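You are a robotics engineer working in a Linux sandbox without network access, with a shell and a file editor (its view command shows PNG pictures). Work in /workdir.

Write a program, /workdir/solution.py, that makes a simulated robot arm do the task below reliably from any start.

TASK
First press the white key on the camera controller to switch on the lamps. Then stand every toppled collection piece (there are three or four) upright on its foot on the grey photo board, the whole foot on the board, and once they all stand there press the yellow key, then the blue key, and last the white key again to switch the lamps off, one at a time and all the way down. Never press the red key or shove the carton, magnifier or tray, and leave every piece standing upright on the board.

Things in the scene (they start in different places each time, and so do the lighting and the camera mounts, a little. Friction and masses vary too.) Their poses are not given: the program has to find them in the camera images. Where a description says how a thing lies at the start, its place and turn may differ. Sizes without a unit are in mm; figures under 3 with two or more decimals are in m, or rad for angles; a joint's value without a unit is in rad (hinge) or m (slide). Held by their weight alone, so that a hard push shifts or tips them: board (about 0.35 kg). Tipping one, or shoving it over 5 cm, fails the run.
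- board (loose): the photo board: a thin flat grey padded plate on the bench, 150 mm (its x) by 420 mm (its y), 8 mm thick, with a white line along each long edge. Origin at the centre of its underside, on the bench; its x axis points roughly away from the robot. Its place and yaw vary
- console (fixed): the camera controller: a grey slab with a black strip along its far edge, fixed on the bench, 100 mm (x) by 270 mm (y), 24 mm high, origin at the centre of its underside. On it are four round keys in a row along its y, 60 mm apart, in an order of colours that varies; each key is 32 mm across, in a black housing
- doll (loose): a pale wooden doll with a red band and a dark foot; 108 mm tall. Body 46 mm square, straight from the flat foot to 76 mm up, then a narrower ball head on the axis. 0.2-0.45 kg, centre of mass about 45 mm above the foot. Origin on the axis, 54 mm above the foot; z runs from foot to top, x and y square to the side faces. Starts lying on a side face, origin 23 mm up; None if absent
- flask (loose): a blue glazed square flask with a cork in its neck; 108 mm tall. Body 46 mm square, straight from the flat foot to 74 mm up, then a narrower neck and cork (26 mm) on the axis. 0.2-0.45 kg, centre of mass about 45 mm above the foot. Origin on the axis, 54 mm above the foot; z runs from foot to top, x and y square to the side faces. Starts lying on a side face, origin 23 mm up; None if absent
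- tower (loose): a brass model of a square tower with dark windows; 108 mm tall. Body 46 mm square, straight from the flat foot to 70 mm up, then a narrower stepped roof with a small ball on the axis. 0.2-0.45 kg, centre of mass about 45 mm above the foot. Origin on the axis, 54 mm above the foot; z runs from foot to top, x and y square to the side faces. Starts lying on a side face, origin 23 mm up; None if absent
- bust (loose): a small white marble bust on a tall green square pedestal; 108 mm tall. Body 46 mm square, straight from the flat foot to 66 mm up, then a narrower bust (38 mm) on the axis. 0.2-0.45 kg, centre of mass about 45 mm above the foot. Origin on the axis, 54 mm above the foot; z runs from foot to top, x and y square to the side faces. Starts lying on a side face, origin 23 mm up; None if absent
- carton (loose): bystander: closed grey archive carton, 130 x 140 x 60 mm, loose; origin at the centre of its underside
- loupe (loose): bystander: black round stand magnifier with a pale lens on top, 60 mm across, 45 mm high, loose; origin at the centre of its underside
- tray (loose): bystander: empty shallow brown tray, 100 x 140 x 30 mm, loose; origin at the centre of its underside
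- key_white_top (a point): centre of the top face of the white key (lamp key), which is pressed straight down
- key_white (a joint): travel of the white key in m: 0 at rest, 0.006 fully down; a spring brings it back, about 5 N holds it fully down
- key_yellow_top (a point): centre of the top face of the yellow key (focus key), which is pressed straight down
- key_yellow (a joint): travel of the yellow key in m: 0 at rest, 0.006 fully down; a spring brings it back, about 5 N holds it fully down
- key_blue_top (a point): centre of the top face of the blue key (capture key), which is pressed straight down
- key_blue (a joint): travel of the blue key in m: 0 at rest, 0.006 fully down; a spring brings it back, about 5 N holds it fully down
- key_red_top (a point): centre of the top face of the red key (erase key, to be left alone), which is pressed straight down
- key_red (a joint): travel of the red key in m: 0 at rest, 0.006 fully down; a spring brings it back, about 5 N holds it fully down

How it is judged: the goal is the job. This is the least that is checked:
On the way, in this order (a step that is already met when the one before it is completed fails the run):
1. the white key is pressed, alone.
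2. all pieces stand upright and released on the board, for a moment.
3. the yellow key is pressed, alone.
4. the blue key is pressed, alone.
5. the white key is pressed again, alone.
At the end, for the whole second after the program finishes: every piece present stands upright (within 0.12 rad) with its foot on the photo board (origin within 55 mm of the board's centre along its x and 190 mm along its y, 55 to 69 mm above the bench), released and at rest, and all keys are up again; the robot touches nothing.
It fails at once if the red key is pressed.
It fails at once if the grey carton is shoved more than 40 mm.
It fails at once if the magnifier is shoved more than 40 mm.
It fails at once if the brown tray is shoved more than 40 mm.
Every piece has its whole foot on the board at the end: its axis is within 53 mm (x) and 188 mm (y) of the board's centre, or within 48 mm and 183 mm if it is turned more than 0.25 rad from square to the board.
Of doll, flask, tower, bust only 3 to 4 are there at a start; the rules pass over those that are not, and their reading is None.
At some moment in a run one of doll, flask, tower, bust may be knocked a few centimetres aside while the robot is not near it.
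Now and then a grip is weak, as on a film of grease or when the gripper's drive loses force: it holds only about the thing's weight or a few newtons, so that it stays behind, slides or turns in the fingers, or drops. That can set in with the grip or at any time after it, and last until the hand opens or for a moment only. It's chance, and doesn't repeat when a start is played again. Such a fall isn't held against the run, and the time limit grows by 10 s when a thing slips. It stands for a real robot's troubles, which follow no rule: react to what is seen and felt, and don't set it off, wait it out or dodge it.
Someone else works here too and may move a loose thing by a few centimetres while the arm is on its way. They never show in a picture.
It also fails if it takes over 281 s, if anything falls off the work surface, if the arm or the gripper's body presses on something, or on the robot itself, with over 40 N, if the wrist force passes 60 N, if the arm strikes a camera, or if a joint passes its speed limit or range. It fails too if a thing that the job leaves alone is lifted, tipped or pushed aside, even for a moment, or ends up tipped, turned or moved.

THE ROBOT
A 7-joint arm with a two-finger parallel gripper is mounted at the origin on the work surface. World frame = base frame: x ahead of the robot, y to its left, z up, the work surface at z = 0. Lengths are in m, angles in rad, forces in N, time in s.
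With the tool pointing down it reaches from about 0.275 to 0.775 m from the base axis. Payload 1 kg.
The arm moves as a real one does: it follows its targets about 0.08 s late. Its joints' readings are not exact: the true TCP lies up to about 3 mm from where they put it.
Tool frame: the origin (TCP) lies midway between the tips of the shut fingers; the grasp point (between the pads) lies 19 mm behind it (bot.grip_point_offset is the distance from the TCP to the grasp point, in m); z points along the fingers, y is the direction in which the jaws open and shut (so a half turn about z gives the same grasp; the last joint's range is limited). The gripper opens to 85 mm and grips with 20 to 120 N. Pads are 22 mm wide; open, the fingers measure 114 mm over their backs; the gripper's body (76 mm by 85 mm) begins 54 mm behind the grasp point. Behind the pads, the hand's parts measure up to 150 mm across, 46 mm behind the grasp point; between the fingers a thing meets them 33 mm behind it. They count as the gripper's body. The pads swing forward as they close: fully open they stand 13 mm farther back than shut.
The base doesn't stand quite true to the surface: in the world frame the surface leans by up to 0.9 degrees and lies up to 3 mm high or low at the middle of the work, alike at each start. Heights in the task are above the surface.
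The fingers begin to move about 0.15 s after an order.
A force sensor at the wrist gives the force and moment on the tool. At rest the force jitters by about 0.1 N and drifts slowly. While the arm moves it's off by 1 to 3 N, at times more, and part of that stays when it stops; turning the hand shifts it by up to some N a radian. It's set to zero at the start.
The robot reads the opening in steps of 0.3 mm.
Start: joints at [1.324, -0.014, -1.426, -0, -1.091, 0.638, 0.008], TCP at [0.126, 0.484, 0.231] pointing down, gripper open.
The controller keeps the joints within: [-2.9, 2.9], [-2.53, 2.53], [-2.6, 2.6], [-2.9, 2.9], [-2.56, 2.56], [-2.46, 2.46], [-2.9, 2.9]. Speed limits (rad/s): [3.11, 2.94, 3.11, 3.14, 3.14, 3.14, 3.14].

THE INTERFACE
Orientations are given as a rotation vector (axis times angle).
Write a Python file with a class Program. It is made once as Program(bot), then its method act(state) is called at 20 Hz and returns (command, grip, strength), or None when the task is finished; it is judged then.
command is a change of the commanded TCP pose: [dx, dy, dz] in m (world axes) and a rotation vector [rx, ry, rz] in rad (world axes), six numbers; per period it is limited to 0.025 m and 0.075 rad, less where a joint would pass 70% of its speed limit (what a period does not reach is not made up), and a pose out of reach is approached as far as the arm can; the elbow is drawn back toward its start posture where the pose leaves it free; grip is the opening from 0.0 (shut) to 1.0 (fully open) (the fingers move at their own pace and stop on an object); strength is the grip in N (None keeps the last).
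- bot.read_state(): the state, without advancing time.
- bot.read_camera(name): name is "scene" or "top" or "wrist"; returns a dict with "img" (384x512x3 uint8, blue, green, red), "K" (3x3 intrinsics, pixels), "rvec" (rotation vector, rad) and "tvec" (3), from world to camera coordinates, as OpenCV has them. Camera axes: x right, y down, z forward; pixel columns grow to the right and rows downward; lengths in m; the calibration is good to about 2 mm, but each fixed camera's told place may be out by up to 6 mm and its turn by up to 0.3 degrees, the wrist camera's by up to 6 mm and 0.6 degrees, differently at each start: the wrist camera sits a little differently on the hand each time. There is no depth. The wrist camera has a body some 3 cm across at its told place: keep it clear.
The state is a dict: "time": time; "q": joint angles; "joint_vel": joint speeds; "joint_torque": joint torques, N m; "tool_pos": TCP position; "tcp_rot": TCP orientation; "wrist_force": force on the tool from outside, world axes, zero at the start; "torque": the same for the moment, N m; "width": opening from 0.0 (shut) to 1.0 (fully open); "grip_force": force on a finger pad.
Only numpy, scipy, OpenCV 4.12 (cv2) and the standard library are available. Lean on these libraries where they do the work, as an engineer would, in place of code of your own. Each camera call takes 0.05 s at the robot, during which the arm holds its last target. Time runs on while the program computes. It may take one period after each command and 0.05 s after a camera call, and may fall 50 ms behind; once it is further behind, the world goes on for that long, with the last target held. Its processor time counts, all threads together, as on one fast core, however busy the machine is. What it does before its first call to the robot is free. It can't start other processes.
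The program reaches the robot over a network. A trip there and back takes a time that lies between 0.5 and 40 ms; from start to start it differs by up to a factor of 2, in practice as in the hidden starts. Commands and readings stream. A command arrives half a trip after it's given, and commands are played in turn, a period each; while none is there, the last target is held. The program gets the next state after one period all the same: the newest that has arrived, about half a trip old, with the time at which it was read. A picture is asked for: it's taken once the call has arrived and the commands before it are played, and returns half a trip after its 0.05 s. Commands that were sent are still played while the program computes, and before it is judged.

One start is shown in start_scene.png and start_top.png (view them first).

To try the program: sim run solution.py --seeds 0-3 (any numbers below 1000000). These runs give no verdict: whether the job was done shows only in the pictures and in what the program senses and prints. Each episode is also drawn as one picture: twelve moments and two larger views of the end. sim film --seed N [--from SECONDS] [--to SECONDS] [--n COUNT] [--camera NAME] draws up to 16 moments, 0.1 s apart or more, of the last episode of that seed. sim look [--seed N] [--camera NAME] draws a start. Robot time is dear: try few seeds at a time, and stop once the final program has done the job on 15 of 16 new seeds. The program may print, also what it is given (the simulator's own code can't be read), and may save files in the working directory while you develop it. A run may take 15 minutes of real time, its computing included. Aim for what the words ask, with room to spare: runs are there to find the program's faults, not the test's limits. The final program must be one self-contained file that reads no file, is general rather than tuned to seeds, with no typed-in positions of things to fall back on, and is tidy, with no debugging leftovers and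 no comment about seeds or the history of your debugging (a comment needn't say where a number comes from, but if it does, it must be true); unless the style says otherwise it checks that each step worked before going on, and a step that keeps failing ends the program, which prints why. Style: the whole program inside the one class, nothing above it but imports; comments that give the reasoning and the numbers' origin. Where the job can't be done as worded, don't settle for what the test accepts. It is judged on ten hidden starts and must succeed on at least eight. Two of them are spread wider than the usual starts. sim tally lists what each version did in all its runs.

View /workdir/start_scene.png

View /workdir/start_top.png

```bash
cd /workdir; ls -la; sim --help; sim run --help; sim look --help; sim film --help; nproc; python3 -V
```

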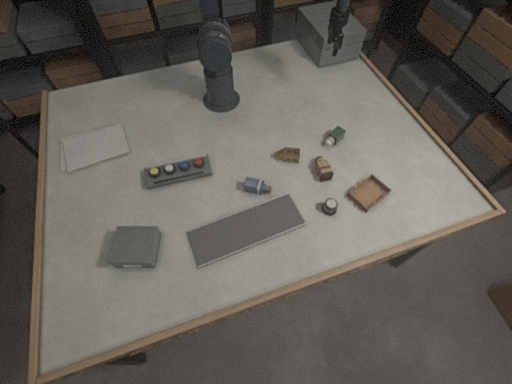

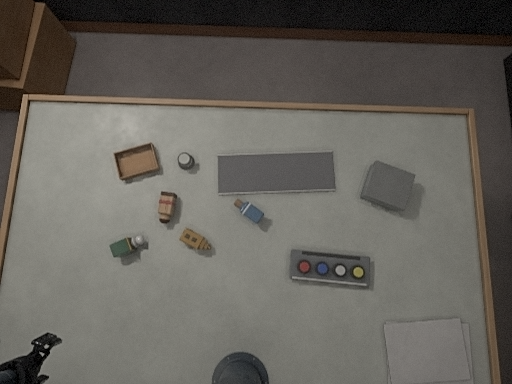

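```text
total 548
drwxr-xr-x  3 agent agent   4096 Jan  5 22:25 .
drwxr-xr-x 23 root  root    4096 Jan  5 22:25 ..
drwxr-xr-x  2 agent agent   4096 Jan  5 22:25 pics
-rw-r--r--  1 agent agent 294510 Jan  1  1970 start_scene.png
-rw-r--r--  1 agent agent 253806 Jan  1  1970 start_top.png
usage: sim [-h] {run,look,film,tally} ...

positional arguments:
  {run,look,film,tally}

options:
  -h, --help            show this help message and exit
usage: sim run [-h] [--seeds SEEDS] [--film] program

positional arguments:
  program

options:
  -h, --help     show this help message and exit
  --seeds SEEDS
  --film
usage: sim look [-h] [--seed SEED] [--camera CAMERA]

options:
  -h, --help       show this help message and exit
  --seed SEED
  --camera CAMERA
usage: sim film [-h] [--seed SEED] [--from START] [--to STOP] [--n N]
                [--camera CAMERA]

options:
  -h, --help       show this help message and exit
  --seed SEED
  --from START
  --to STOP
  --n N
  --camera CAMERA
4
Python 3.13.15
```

```bash
cd /workdir; mkdir -p d; cat > p0.py <<'E'
import numpy as np, cv2, pickle, time
class Program:
    def __init__(s,bot):
        s.bot=bot
        st=bot.read_state(); print(st, bot.grip_point_offset, [a for a in dir(bot) if a[0]!='_'])
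        D={'st':st}
        for n in ('scene','top','wrist'):
            c=bot.read_camera(n); D[n]=c
            R=cv2.Rodrigues(np.array(c['rvec']))[0]
            print(n,c['K'],-R.T@np.ravel(c['tvec']),R, c.keys())
        pickle.dump(D,open('d/s%d.pkl'%(time.time()*1000%1e8),'wb'))
    def act(s,st): return None
E
sim run p0.py --seeds 0; ls d pics; for s in 1 2 3; do sim look --seed $s --camera top; done; sim look --seed 0 --camera wrist; python3 -c "import cv2,scipy,matplotlib;print(scipy.__version__)"; pip list
```

```text
seed 0: ran (1.56 s)
  peaks (forces smoothed over 0.04 s; joint_speed as a share of its limit): {'wrist_N': 0.02, 'joint_speed': 0.0}
  printed:
    {'time': 0.0, 'q': array([ 1.32358972e+00, -1.37486183e-02, -1.42676111e+00,  5.63742371e-05,
           -1.09149195e+00,  6.38380663e-01,  7.61368908e-03]), 'joint_vel': array([-0.00203336, -0.00080078, -0.00231745, -0.00039799,  0.00147869,
            0.00302029,  0.00041511]), 'joint_torque': array([ 1.66100785e-01, -3.57031890e+01,  2.89681726e+01, -1.03022683e+00,
            1.93529578e+00,  4.27845956e-03,  7.11645304e-03]), 'tool_pos': array([0.12592452, 0.48353929, 0.23068716]), 'tcp_rot': array([ 2.48509843e+00,  1.92071558e+00, -1.65043665e-03]), 'wrist_force': array([0., 0., 0.]), 'torque': array([-0.002476  , -0.00160157, -0.0037243 ]), 'grip_force': 0.0, 'width': 1.0004683840749413} 0.0187 ['MotionError', 'grip_point_offset', 'read_camera', 'read_state']
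    scene [[288.39457723   0.         253.54708764]
     [  0.         288.39457723 192.7295461 ]
     [  0.           0.           1.        ]] [ 1.09467235 -0.21888494  1.00821045] [[ 0.34290943  0.93935771  0.0044966 ]
     [ 0.82085601 -0.29731647 -0.4876457 ]
     [-0.45673684  0.17090937 -0.87303004]] dict_keys(['img', 'K', 'rvec', 'tvec'])
    top [[333.48301268   0.         255.65035363]
     [  0.         333.48301268 197.98995658]
     [  0.           0.           1.        ]] [ 0.36548371 -0.04290978  1.17569965] [[-0.02555513 -0.99967281 -0.00109816]
     [-0.97659726  0.02519987 -0.21359483]
     [ 0.21355262 -0.00438598 -0.97692172]] dict_keys(['img', 'K', 'rvec', 'tvec'])
    wrist [[422.0091227    0.         246.41845343]
     [  0.         422.0091227  191.8976735 ]
     [  0.           0.           1.        ]] [0.15436994 0.56414174 0.37389723] [[ 9.67322243e-01 -2.53550147e-01  2.14858185e-05]
     [-2.39518742e-01 -9.13763056e-01  3.28127794e-01]
     [-8.31772174e-02 -3.17410460e-01 -9.44633342e-01]] dict_keys(['img', 'K', 'rvec', 'tvec'])
1 run
d:
s87938749.pkl

pics:
picture: /workdir/pics/look_1.png
picture: /workdir/pics/look_2.png
picture: /workdir/pics/look_3.png
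picture: /workdir/pics/look_4.png
Traceback (most recent call last):
  File "<string>", line 1, in <module>
    import cv2,scipy,matplotlib;print(scipy.__version__)
    ^^^^^^^^^^^^^^^^^^^^^^^^^^^
ModuleNotFoundError: No module named 'matplotlib'
bash: pip: command not found
```

```bash
cd /workdir; for s in 4 5 6 7 8 9 10 11; do sim look --seed $s --camera top; done; python3 -c "
import cv2,numpy as np
I=[cv2.imread(f'pics/look_{i}.png') for i in range(1,13)]
print(I[0].shape)
cv2.imwrite('m.png',np.vstack([np.hstack(I[i:i+3]) for i in (0,3,6,9)]))
a=cv2.imread('start_top.png')[120:310,90:430]
cv2.imwrite('z.png',cv2.resize(a,None,fx=4,fy=4,interpolation=cv2.INTER_CUBIC))
"
```

View /workdir/m.png

View /workdir/z.png

```text
picture: /workdir/pics/look_5.png
picture: /workdir/pics/look_6.png
picture: /workdir/pics/look_7.png
picture: /workdir/pics/look_8.png
picture: /workdir/pics/look_9.png
picture: /workdir/pics/look_10.png
picture: /workdir/pics/look_11.png
picture: /workdir/pics/look_12.png
(384, 512, 3)
```

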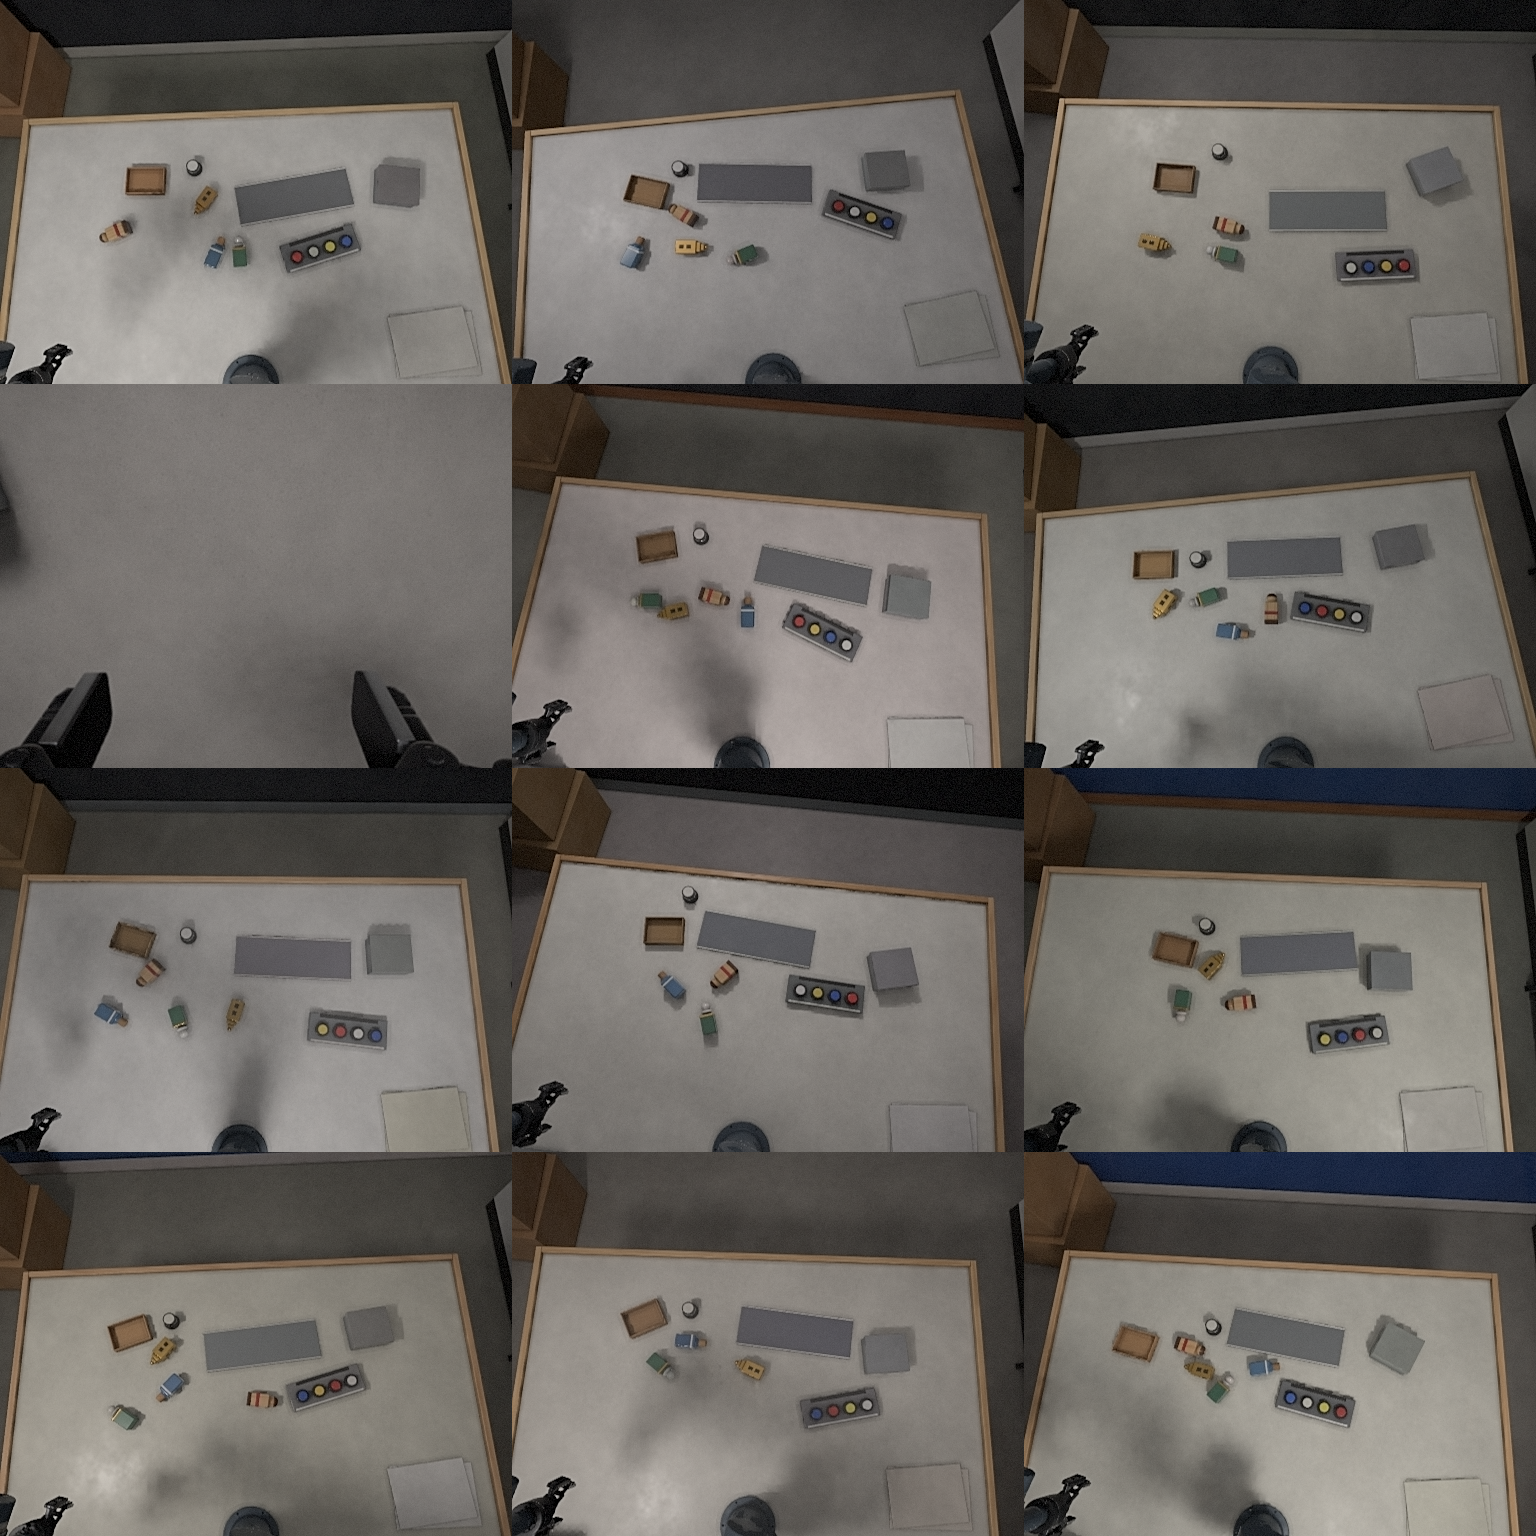

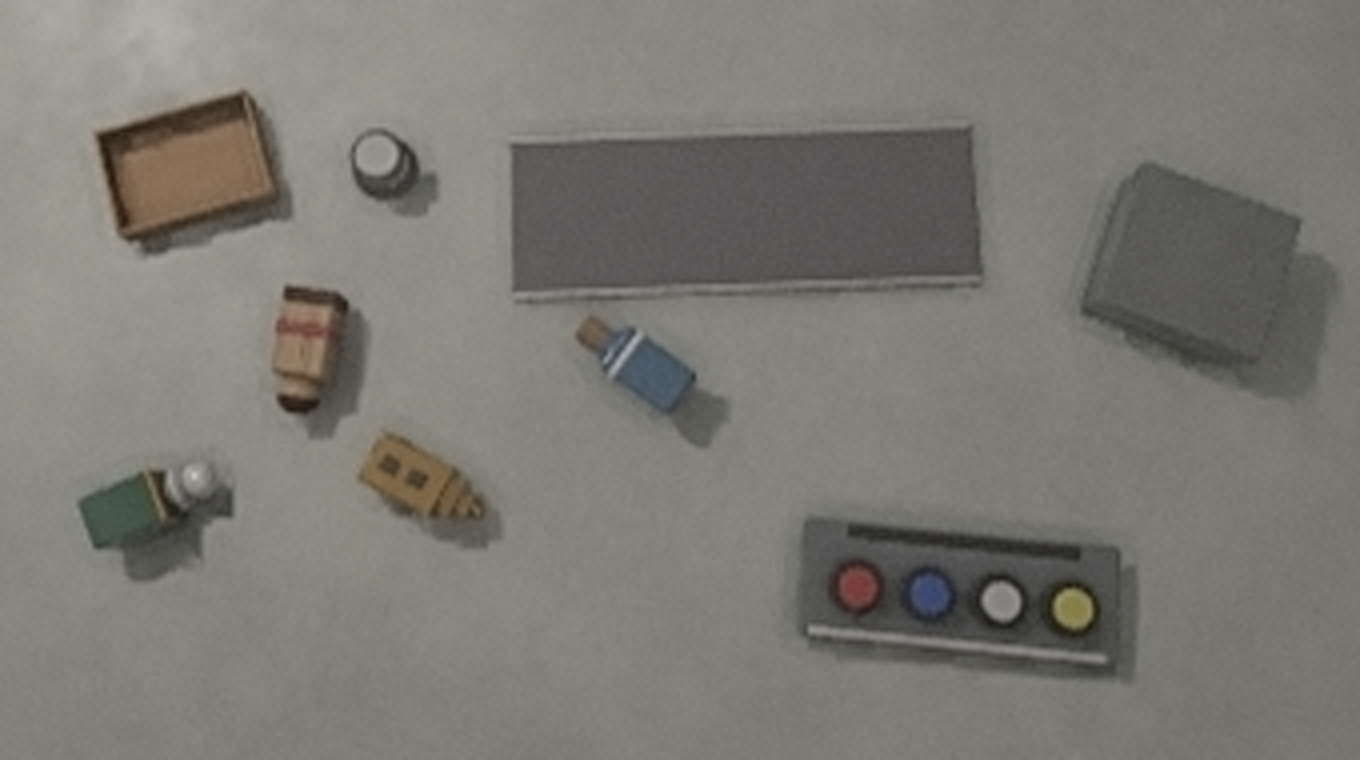

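```bash
cd /workdir; cat > u.py <<'E'
import numpy as np, cv2, pickle, glob
def ortho(c,z=0.03,res=0.001,x=(0.15,0.9),y=(-0.65,0.65)):
    R=cv2.Rodrigues(np.array(c['rvec']))[0]; t=np.ravel(c['tvec'])
    A=np.array([[0,-res,x[1]],[-res,0,y[1]],[0,0,z]])
    H=c['K']@(R@A+np.outer(t,[0,0,1]))
    return cv2.warpPerspective(c['img'],H,(int((y[1]-y[0])/res),int((x[1]-x[0])/res)),flags=cv2.INTER_CUBIC|cv2.WARP_INVERSE_MAP)
def mont(I,n,f='m.png'):
    I=list(I)
    while len(I)%n: I.append(I[0]*0)
    cv2.imwrite(f,np.vstack([np.hstack(I[i:i+n]) for i in range(0,len(I),n)]))
E
python3 -c "
from u import *
D=pickle.load(open(glob.glob('d/s*')[0],'rb'))
cv2.imwrite('z.png',ortho(D['top']))"
```

View /workdir/z.png

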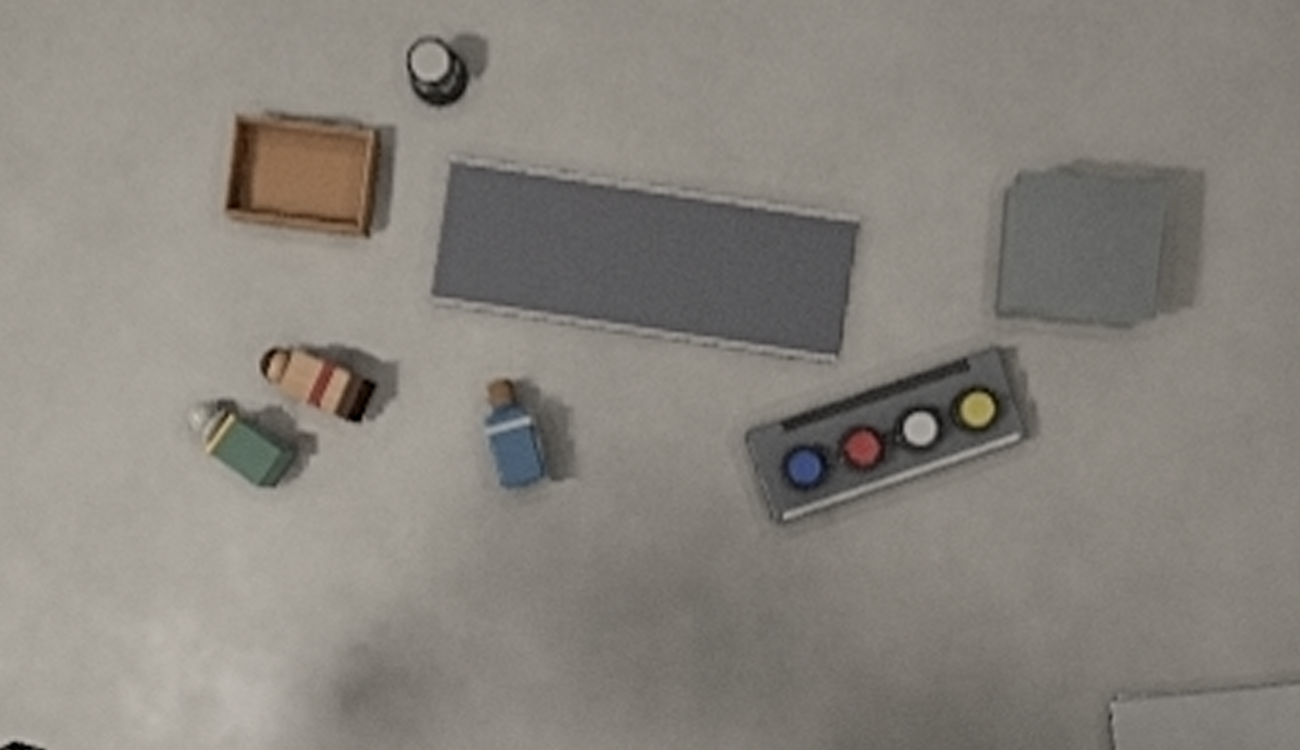

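```bash
cd /workdir; cat > p1.py <<'E'
import numpy as np, cv2, pickle, time
from scipy.spatial.transform import Rotation as Ro
def down(yaw,t=0,r=0): return Ro.from_euler('z',yaw)*Ro.from_euler('x',np.pi)*Ro.from_euler('y',t)*Ro.from_euler('x',r)
class Program:
    def __init__(s,bot):
        s.bot=bot; s.log=[]; s.im=[]; s.g=1.; s.gen=s.main()
    def act(s,st):
        s.st=st
        c=next(s.gen,None)
        s.log.append((st,c))
        if c is None:
            pickle.dump((s.log,s.im),open('d/explore.pkl','wb')); return None
        return c,s.g,40
    def snap(s,tag):
        s.im.append((tag,s.st,{n:s.bot.read_camera(n) for n in ('wrist','top','scene')})); return s.im[-1][2]
    def wait(s,n):
        for i in range(n): yield np.zeros(6)
    def go(s,p,R):
        d=np.r_[np.array(p)-s.st['tool_pos'],(R*Ro.from_rotvec(s.st['tcp_rot']).inv()).as_rotvec()]
        n=int(max(np.linalg.norm(d[:3])/.01,np.linalg.norm(d[3:])/.035,8))
        u=(1-np.cos(np.linspace(0,np.pi,n+1)))/2
        for k in np.diff(u): yield d*k
        yield from s.wait(8)
        print(round(s.st['time'],1),(s.st['tool_pos']-p).round(4),(R*Ro.from_rotvec(s.st['tcp_rot']).inv()).as_rotvec().round(4),s.st['q'].round(2),s.st['wrist_force'].round(1))
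    def main(s):
        c=s.snap('start')['top']
        R=cv2.Rodrigues(c['rvec'])[0]; o=-R.T@np.ravel(c['tvec'])
        def un(u,v,z):
            r=R.T@np.linalg.inv(c['K'])@[u,v,1]; return o+r*(z-o[2])/r[2]
        for n,uv in dict(doll=(116,231),tower=(205,199),flask=(214,253),bust=(240,252)).items():
            p=un(*uv,.03); y=np.arctan2(p[1],p[0])
            yield from s.go(p+[0,0,.10],down(y)); s.snap(n)
            yield from s.go(p+[-.03*np.cos(y),-.03*np.sin(y),.065],down(y,.33)); s.snap(n)
        p=un(313,252,.04)
        for y,z in((-.3,.2),(1.2,.2),(-1.8,.2),(-.3,.08)):
            yield from s.go(p+[0,0,z],down(y)); s.snap('key')
        s.g=0
        yield from s.go(p+[0,0,.03],down(-.3)); yield from s.wait(15); s.snap('shut')
        f0=s.st['wrist_force']
        for i in range(100):
            yield np.array([0,0,-.0006,0,0,0])
            f=s.st['wrist_force']-f0
            if f[2]>1: print(s.st['tool_pos'].round(4),f.round(1))
            if f[2]>10: break
        yield from s.go(p+[0,0,.2],down(-.3)); s.snap('lit')
        for P,R in (((.6,0,.2),down(0,.8)),((.6,0,.2),down(0,1.1)),((.45,.2,.22),down(0,0,.7)),((.45,.2,.22),down(0,-.6,0)),((.45,.2,.22),down(0.4,0,-.7)),((.45,.2,.22),down(2,-.6)),((.3,.45,.3),down(1))):
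            yield from s.go(P,R); s.snap('tilt')
E
sim run p1.py --seeds 1; python3 -c "
from u import *
L,I=pickle.load(open('d/explore.pkl','rb'))
mont([i[2]['wrist']['img'] for i in I[1:16]],3)
mont([i[2][n]['img'] for i in I[14:22] for n in ('scene','top')],4,'z.png')"
```

View /workdir/m.png

View /workdir/z.png

```text
seed 1: ran (45.88 s, 0.05 s of it while the program computed)
  peaks (forces smoothed over 0.04 s; joint_speed as a share of its limit): {'wrist_N': 19.92, 'joint_speed': 0.69}; upsets: ['tower knocked at 41.4 s']
  printed:
    2.6 [ 0.0004 -0.0001  0.0002] [-0.0007  0.0007  0.0006] [ 0.74  0.61 -0.95  0.   -0.78  0.8   0.01] [-2.9 -0.7 -0.3]
    3.7 [0.0017 0.002  0.0031] [-0.0033  0.003   0.0003] [ 0.74  0.21 -1.53 -0.   -0.78  0.28  0.01] [-3.8 -1.6 -1.8]
    5.9 [-0.0023 -0.002  -0.0028] [ 0.0013 -0.0045 -0.0004] [ 0.24  0.42 -1.18 -0.   -0.87  0.68  0.  ] [-5.6 -0.5 -0. ]
    6.9 [0.0024 0.0006 0.0022] [-0.0003  0.0032  0.    ] [ 0.25  0.04 -1.71 -0.   -0.85  0.21  0.01] [-6.7 -0.4 -1.7]
    8.4 [-0.0017 -0.0003 -0.0021] [ 0.0011 -0.0016 -0.0003] [ 0.28 -0.16 -1.77 -0.   -1.12  0.42  0.01] [-5.1 -0.6  0.2]
    9.5 [-0.0007  0.0006 -0.    ] [-0.0015 -0.0036 -0.0004] [ 0.29 -0.62 -2.22 -0.   -1.16  0.05  0.01] [-6.2 -0.9 -1.6]
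    10.6 [-0.     -0.0003 -0.0002] [ 0.0015  0.0026 -0.0013] [ 0.08 -0.21 -1.8  -0.   -1.13  0.41  0.01] [-5.5  0.3 -0.1]
    11.7 [ 0.0009 -0.0003  0.0006] [-0.0006 -0.0006  0.0013] [ 0.08 -0.68 -2.26 -0.   -1.2   0.04  0.02] [-7.3 -0.5 -1.5]
    13.7 [-0.0002  0.0002 -0.0003] [-0.      0.0004 -0.001 ] [-0.48 -0.11 -1.49  0.   -1.15  0.61 -0.19] [-7.2  1.4 -0.1]
    16.4 [-0.0005 -0.0001 -0.0002] [-0.0002 -0.0001  0.0002] [-0.49 -0.11 -1.49  0.   -1.14  0.62 -1.69] [-0.5 -0.5  0.1]
    21.3 [-0.0005 -0.0001  0.0003] [-0.0002 -0.0002  0.0009] [-0.49 -0.11 -1.49  0.   -1.14  0.62  1.32] [-6.3  8.4 -0.2]
    24.0 [ 0.0006 -0.0002  0.0003] [ 0.0007  0.0002 -0.0007] [-0.48 -0.06 -1.7  -0.   -1.06  0.44 -0.18] [-7.1  1.6  0.2]
    25.0 [-0.0021  0.0013 -0.0038] [-0.003  -0.0068 -0.001 ] [-0.48 -0.01 -1.77 -0.   -1.02  0.38 -0.19] [-7.3  1.2 -0.7]
    [ 0.4126 -0.2212  0.0472] [-0.3  0.2  1.5]
    [ 0.4126 -0.2212  0.0467] [-0.5  0.3  2. ]
    [ 0.4126 -0.2212  0.0462] [-0.6  0.5  2.3]
    [ 0.4126 -0.2212  0.0456] [-0.5  0.4  2.7]
    [ 0.4126 -0.2213  0.045 ] [-0.5  0.4  3.2]
    [ 0.4126 -0.2213  0.0444] [-0.5  0.4  3.5]
    [ 0.4127 -0.2212  0.0438] [-0.7  0.7  3.6]
    [ 0.4126 -0.2212  0.0432] [-0.6  0.5  4. ]
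    [ 0.4127 -0.2213  0.0426] [-0.6  0.3  4.5]
    [ 0.4127 -0.2213  0.042 ] [-0.5  0.5  4.7]
    [ 0.4127 -0.2213  0.0414] [-1.3  0.9 10.8]
    29.7 [ 0.0003  0.0003 -0.0017] [-0.0008  0.0002 -0.0006] [-0.48 -0.11 -1.5   0.   -1.14  0.62 -0.19] [-7.4  1.4 -0. ]
    31.8 [-0.0006 -0.0005  0.0011] [0.0003 0.0006 0.0016] [ 0.01 -0.48 -2.11 -0.02 -0.85 -0.14  0.02] [-8.6  0.3 -3.7]
    32.8 [0.0009 0.0004 0.0009] [ 0.0007  0.0015 -0.0009] [ 0.06 -0.69 -2.43 -0.17 -0.72 -0.42  0.19] [-8.3  0.4 -5.5]
    35.2 [-0.0008 -0.0005 -0.0021] [ 0.0008 -0.0022 -0.0003] [-0.17 -0.13 -1.75  0.69 -1.14  0.51 -0.16] [-6.5 -1.5 -3.4]
    37.1 [-0.0001  0.0013 -0.0001] [-0.0009 -0.0016 -0.0021] [ 0.28  0.55 -0.91  0.2  -1.05  1.2   0.36] [-3.7  0.2  1.1]
    39.2 [-0.0002 -0.0017  0.0005] [-0.0015  0.0012  0.0006] [ 0.93  0.16 -1.47 -0.62 -1.11  0.74  0.46] [-5.9  2.8  2. ]
    42.1 [ 0.0005  0.0005 -0.0002] [ 0.0005  0.0003 -0.0004] [ 0.89  0.1  -1.48 -0.55 -1.11  0.7  -1.18] [0.9 5.6 1.4]
    44.3 [ 0.0002 -0.0001  0.0005] [-0.0005 -0.0001  0.001 ] [ 0.99  0.11 -1.17  0.   -1.05  0.81 -0.01] [-1.3 -0.5 -0.4]
seed 1 drawn, picture: /workdir/pics/film_2_1.png
1 run
```

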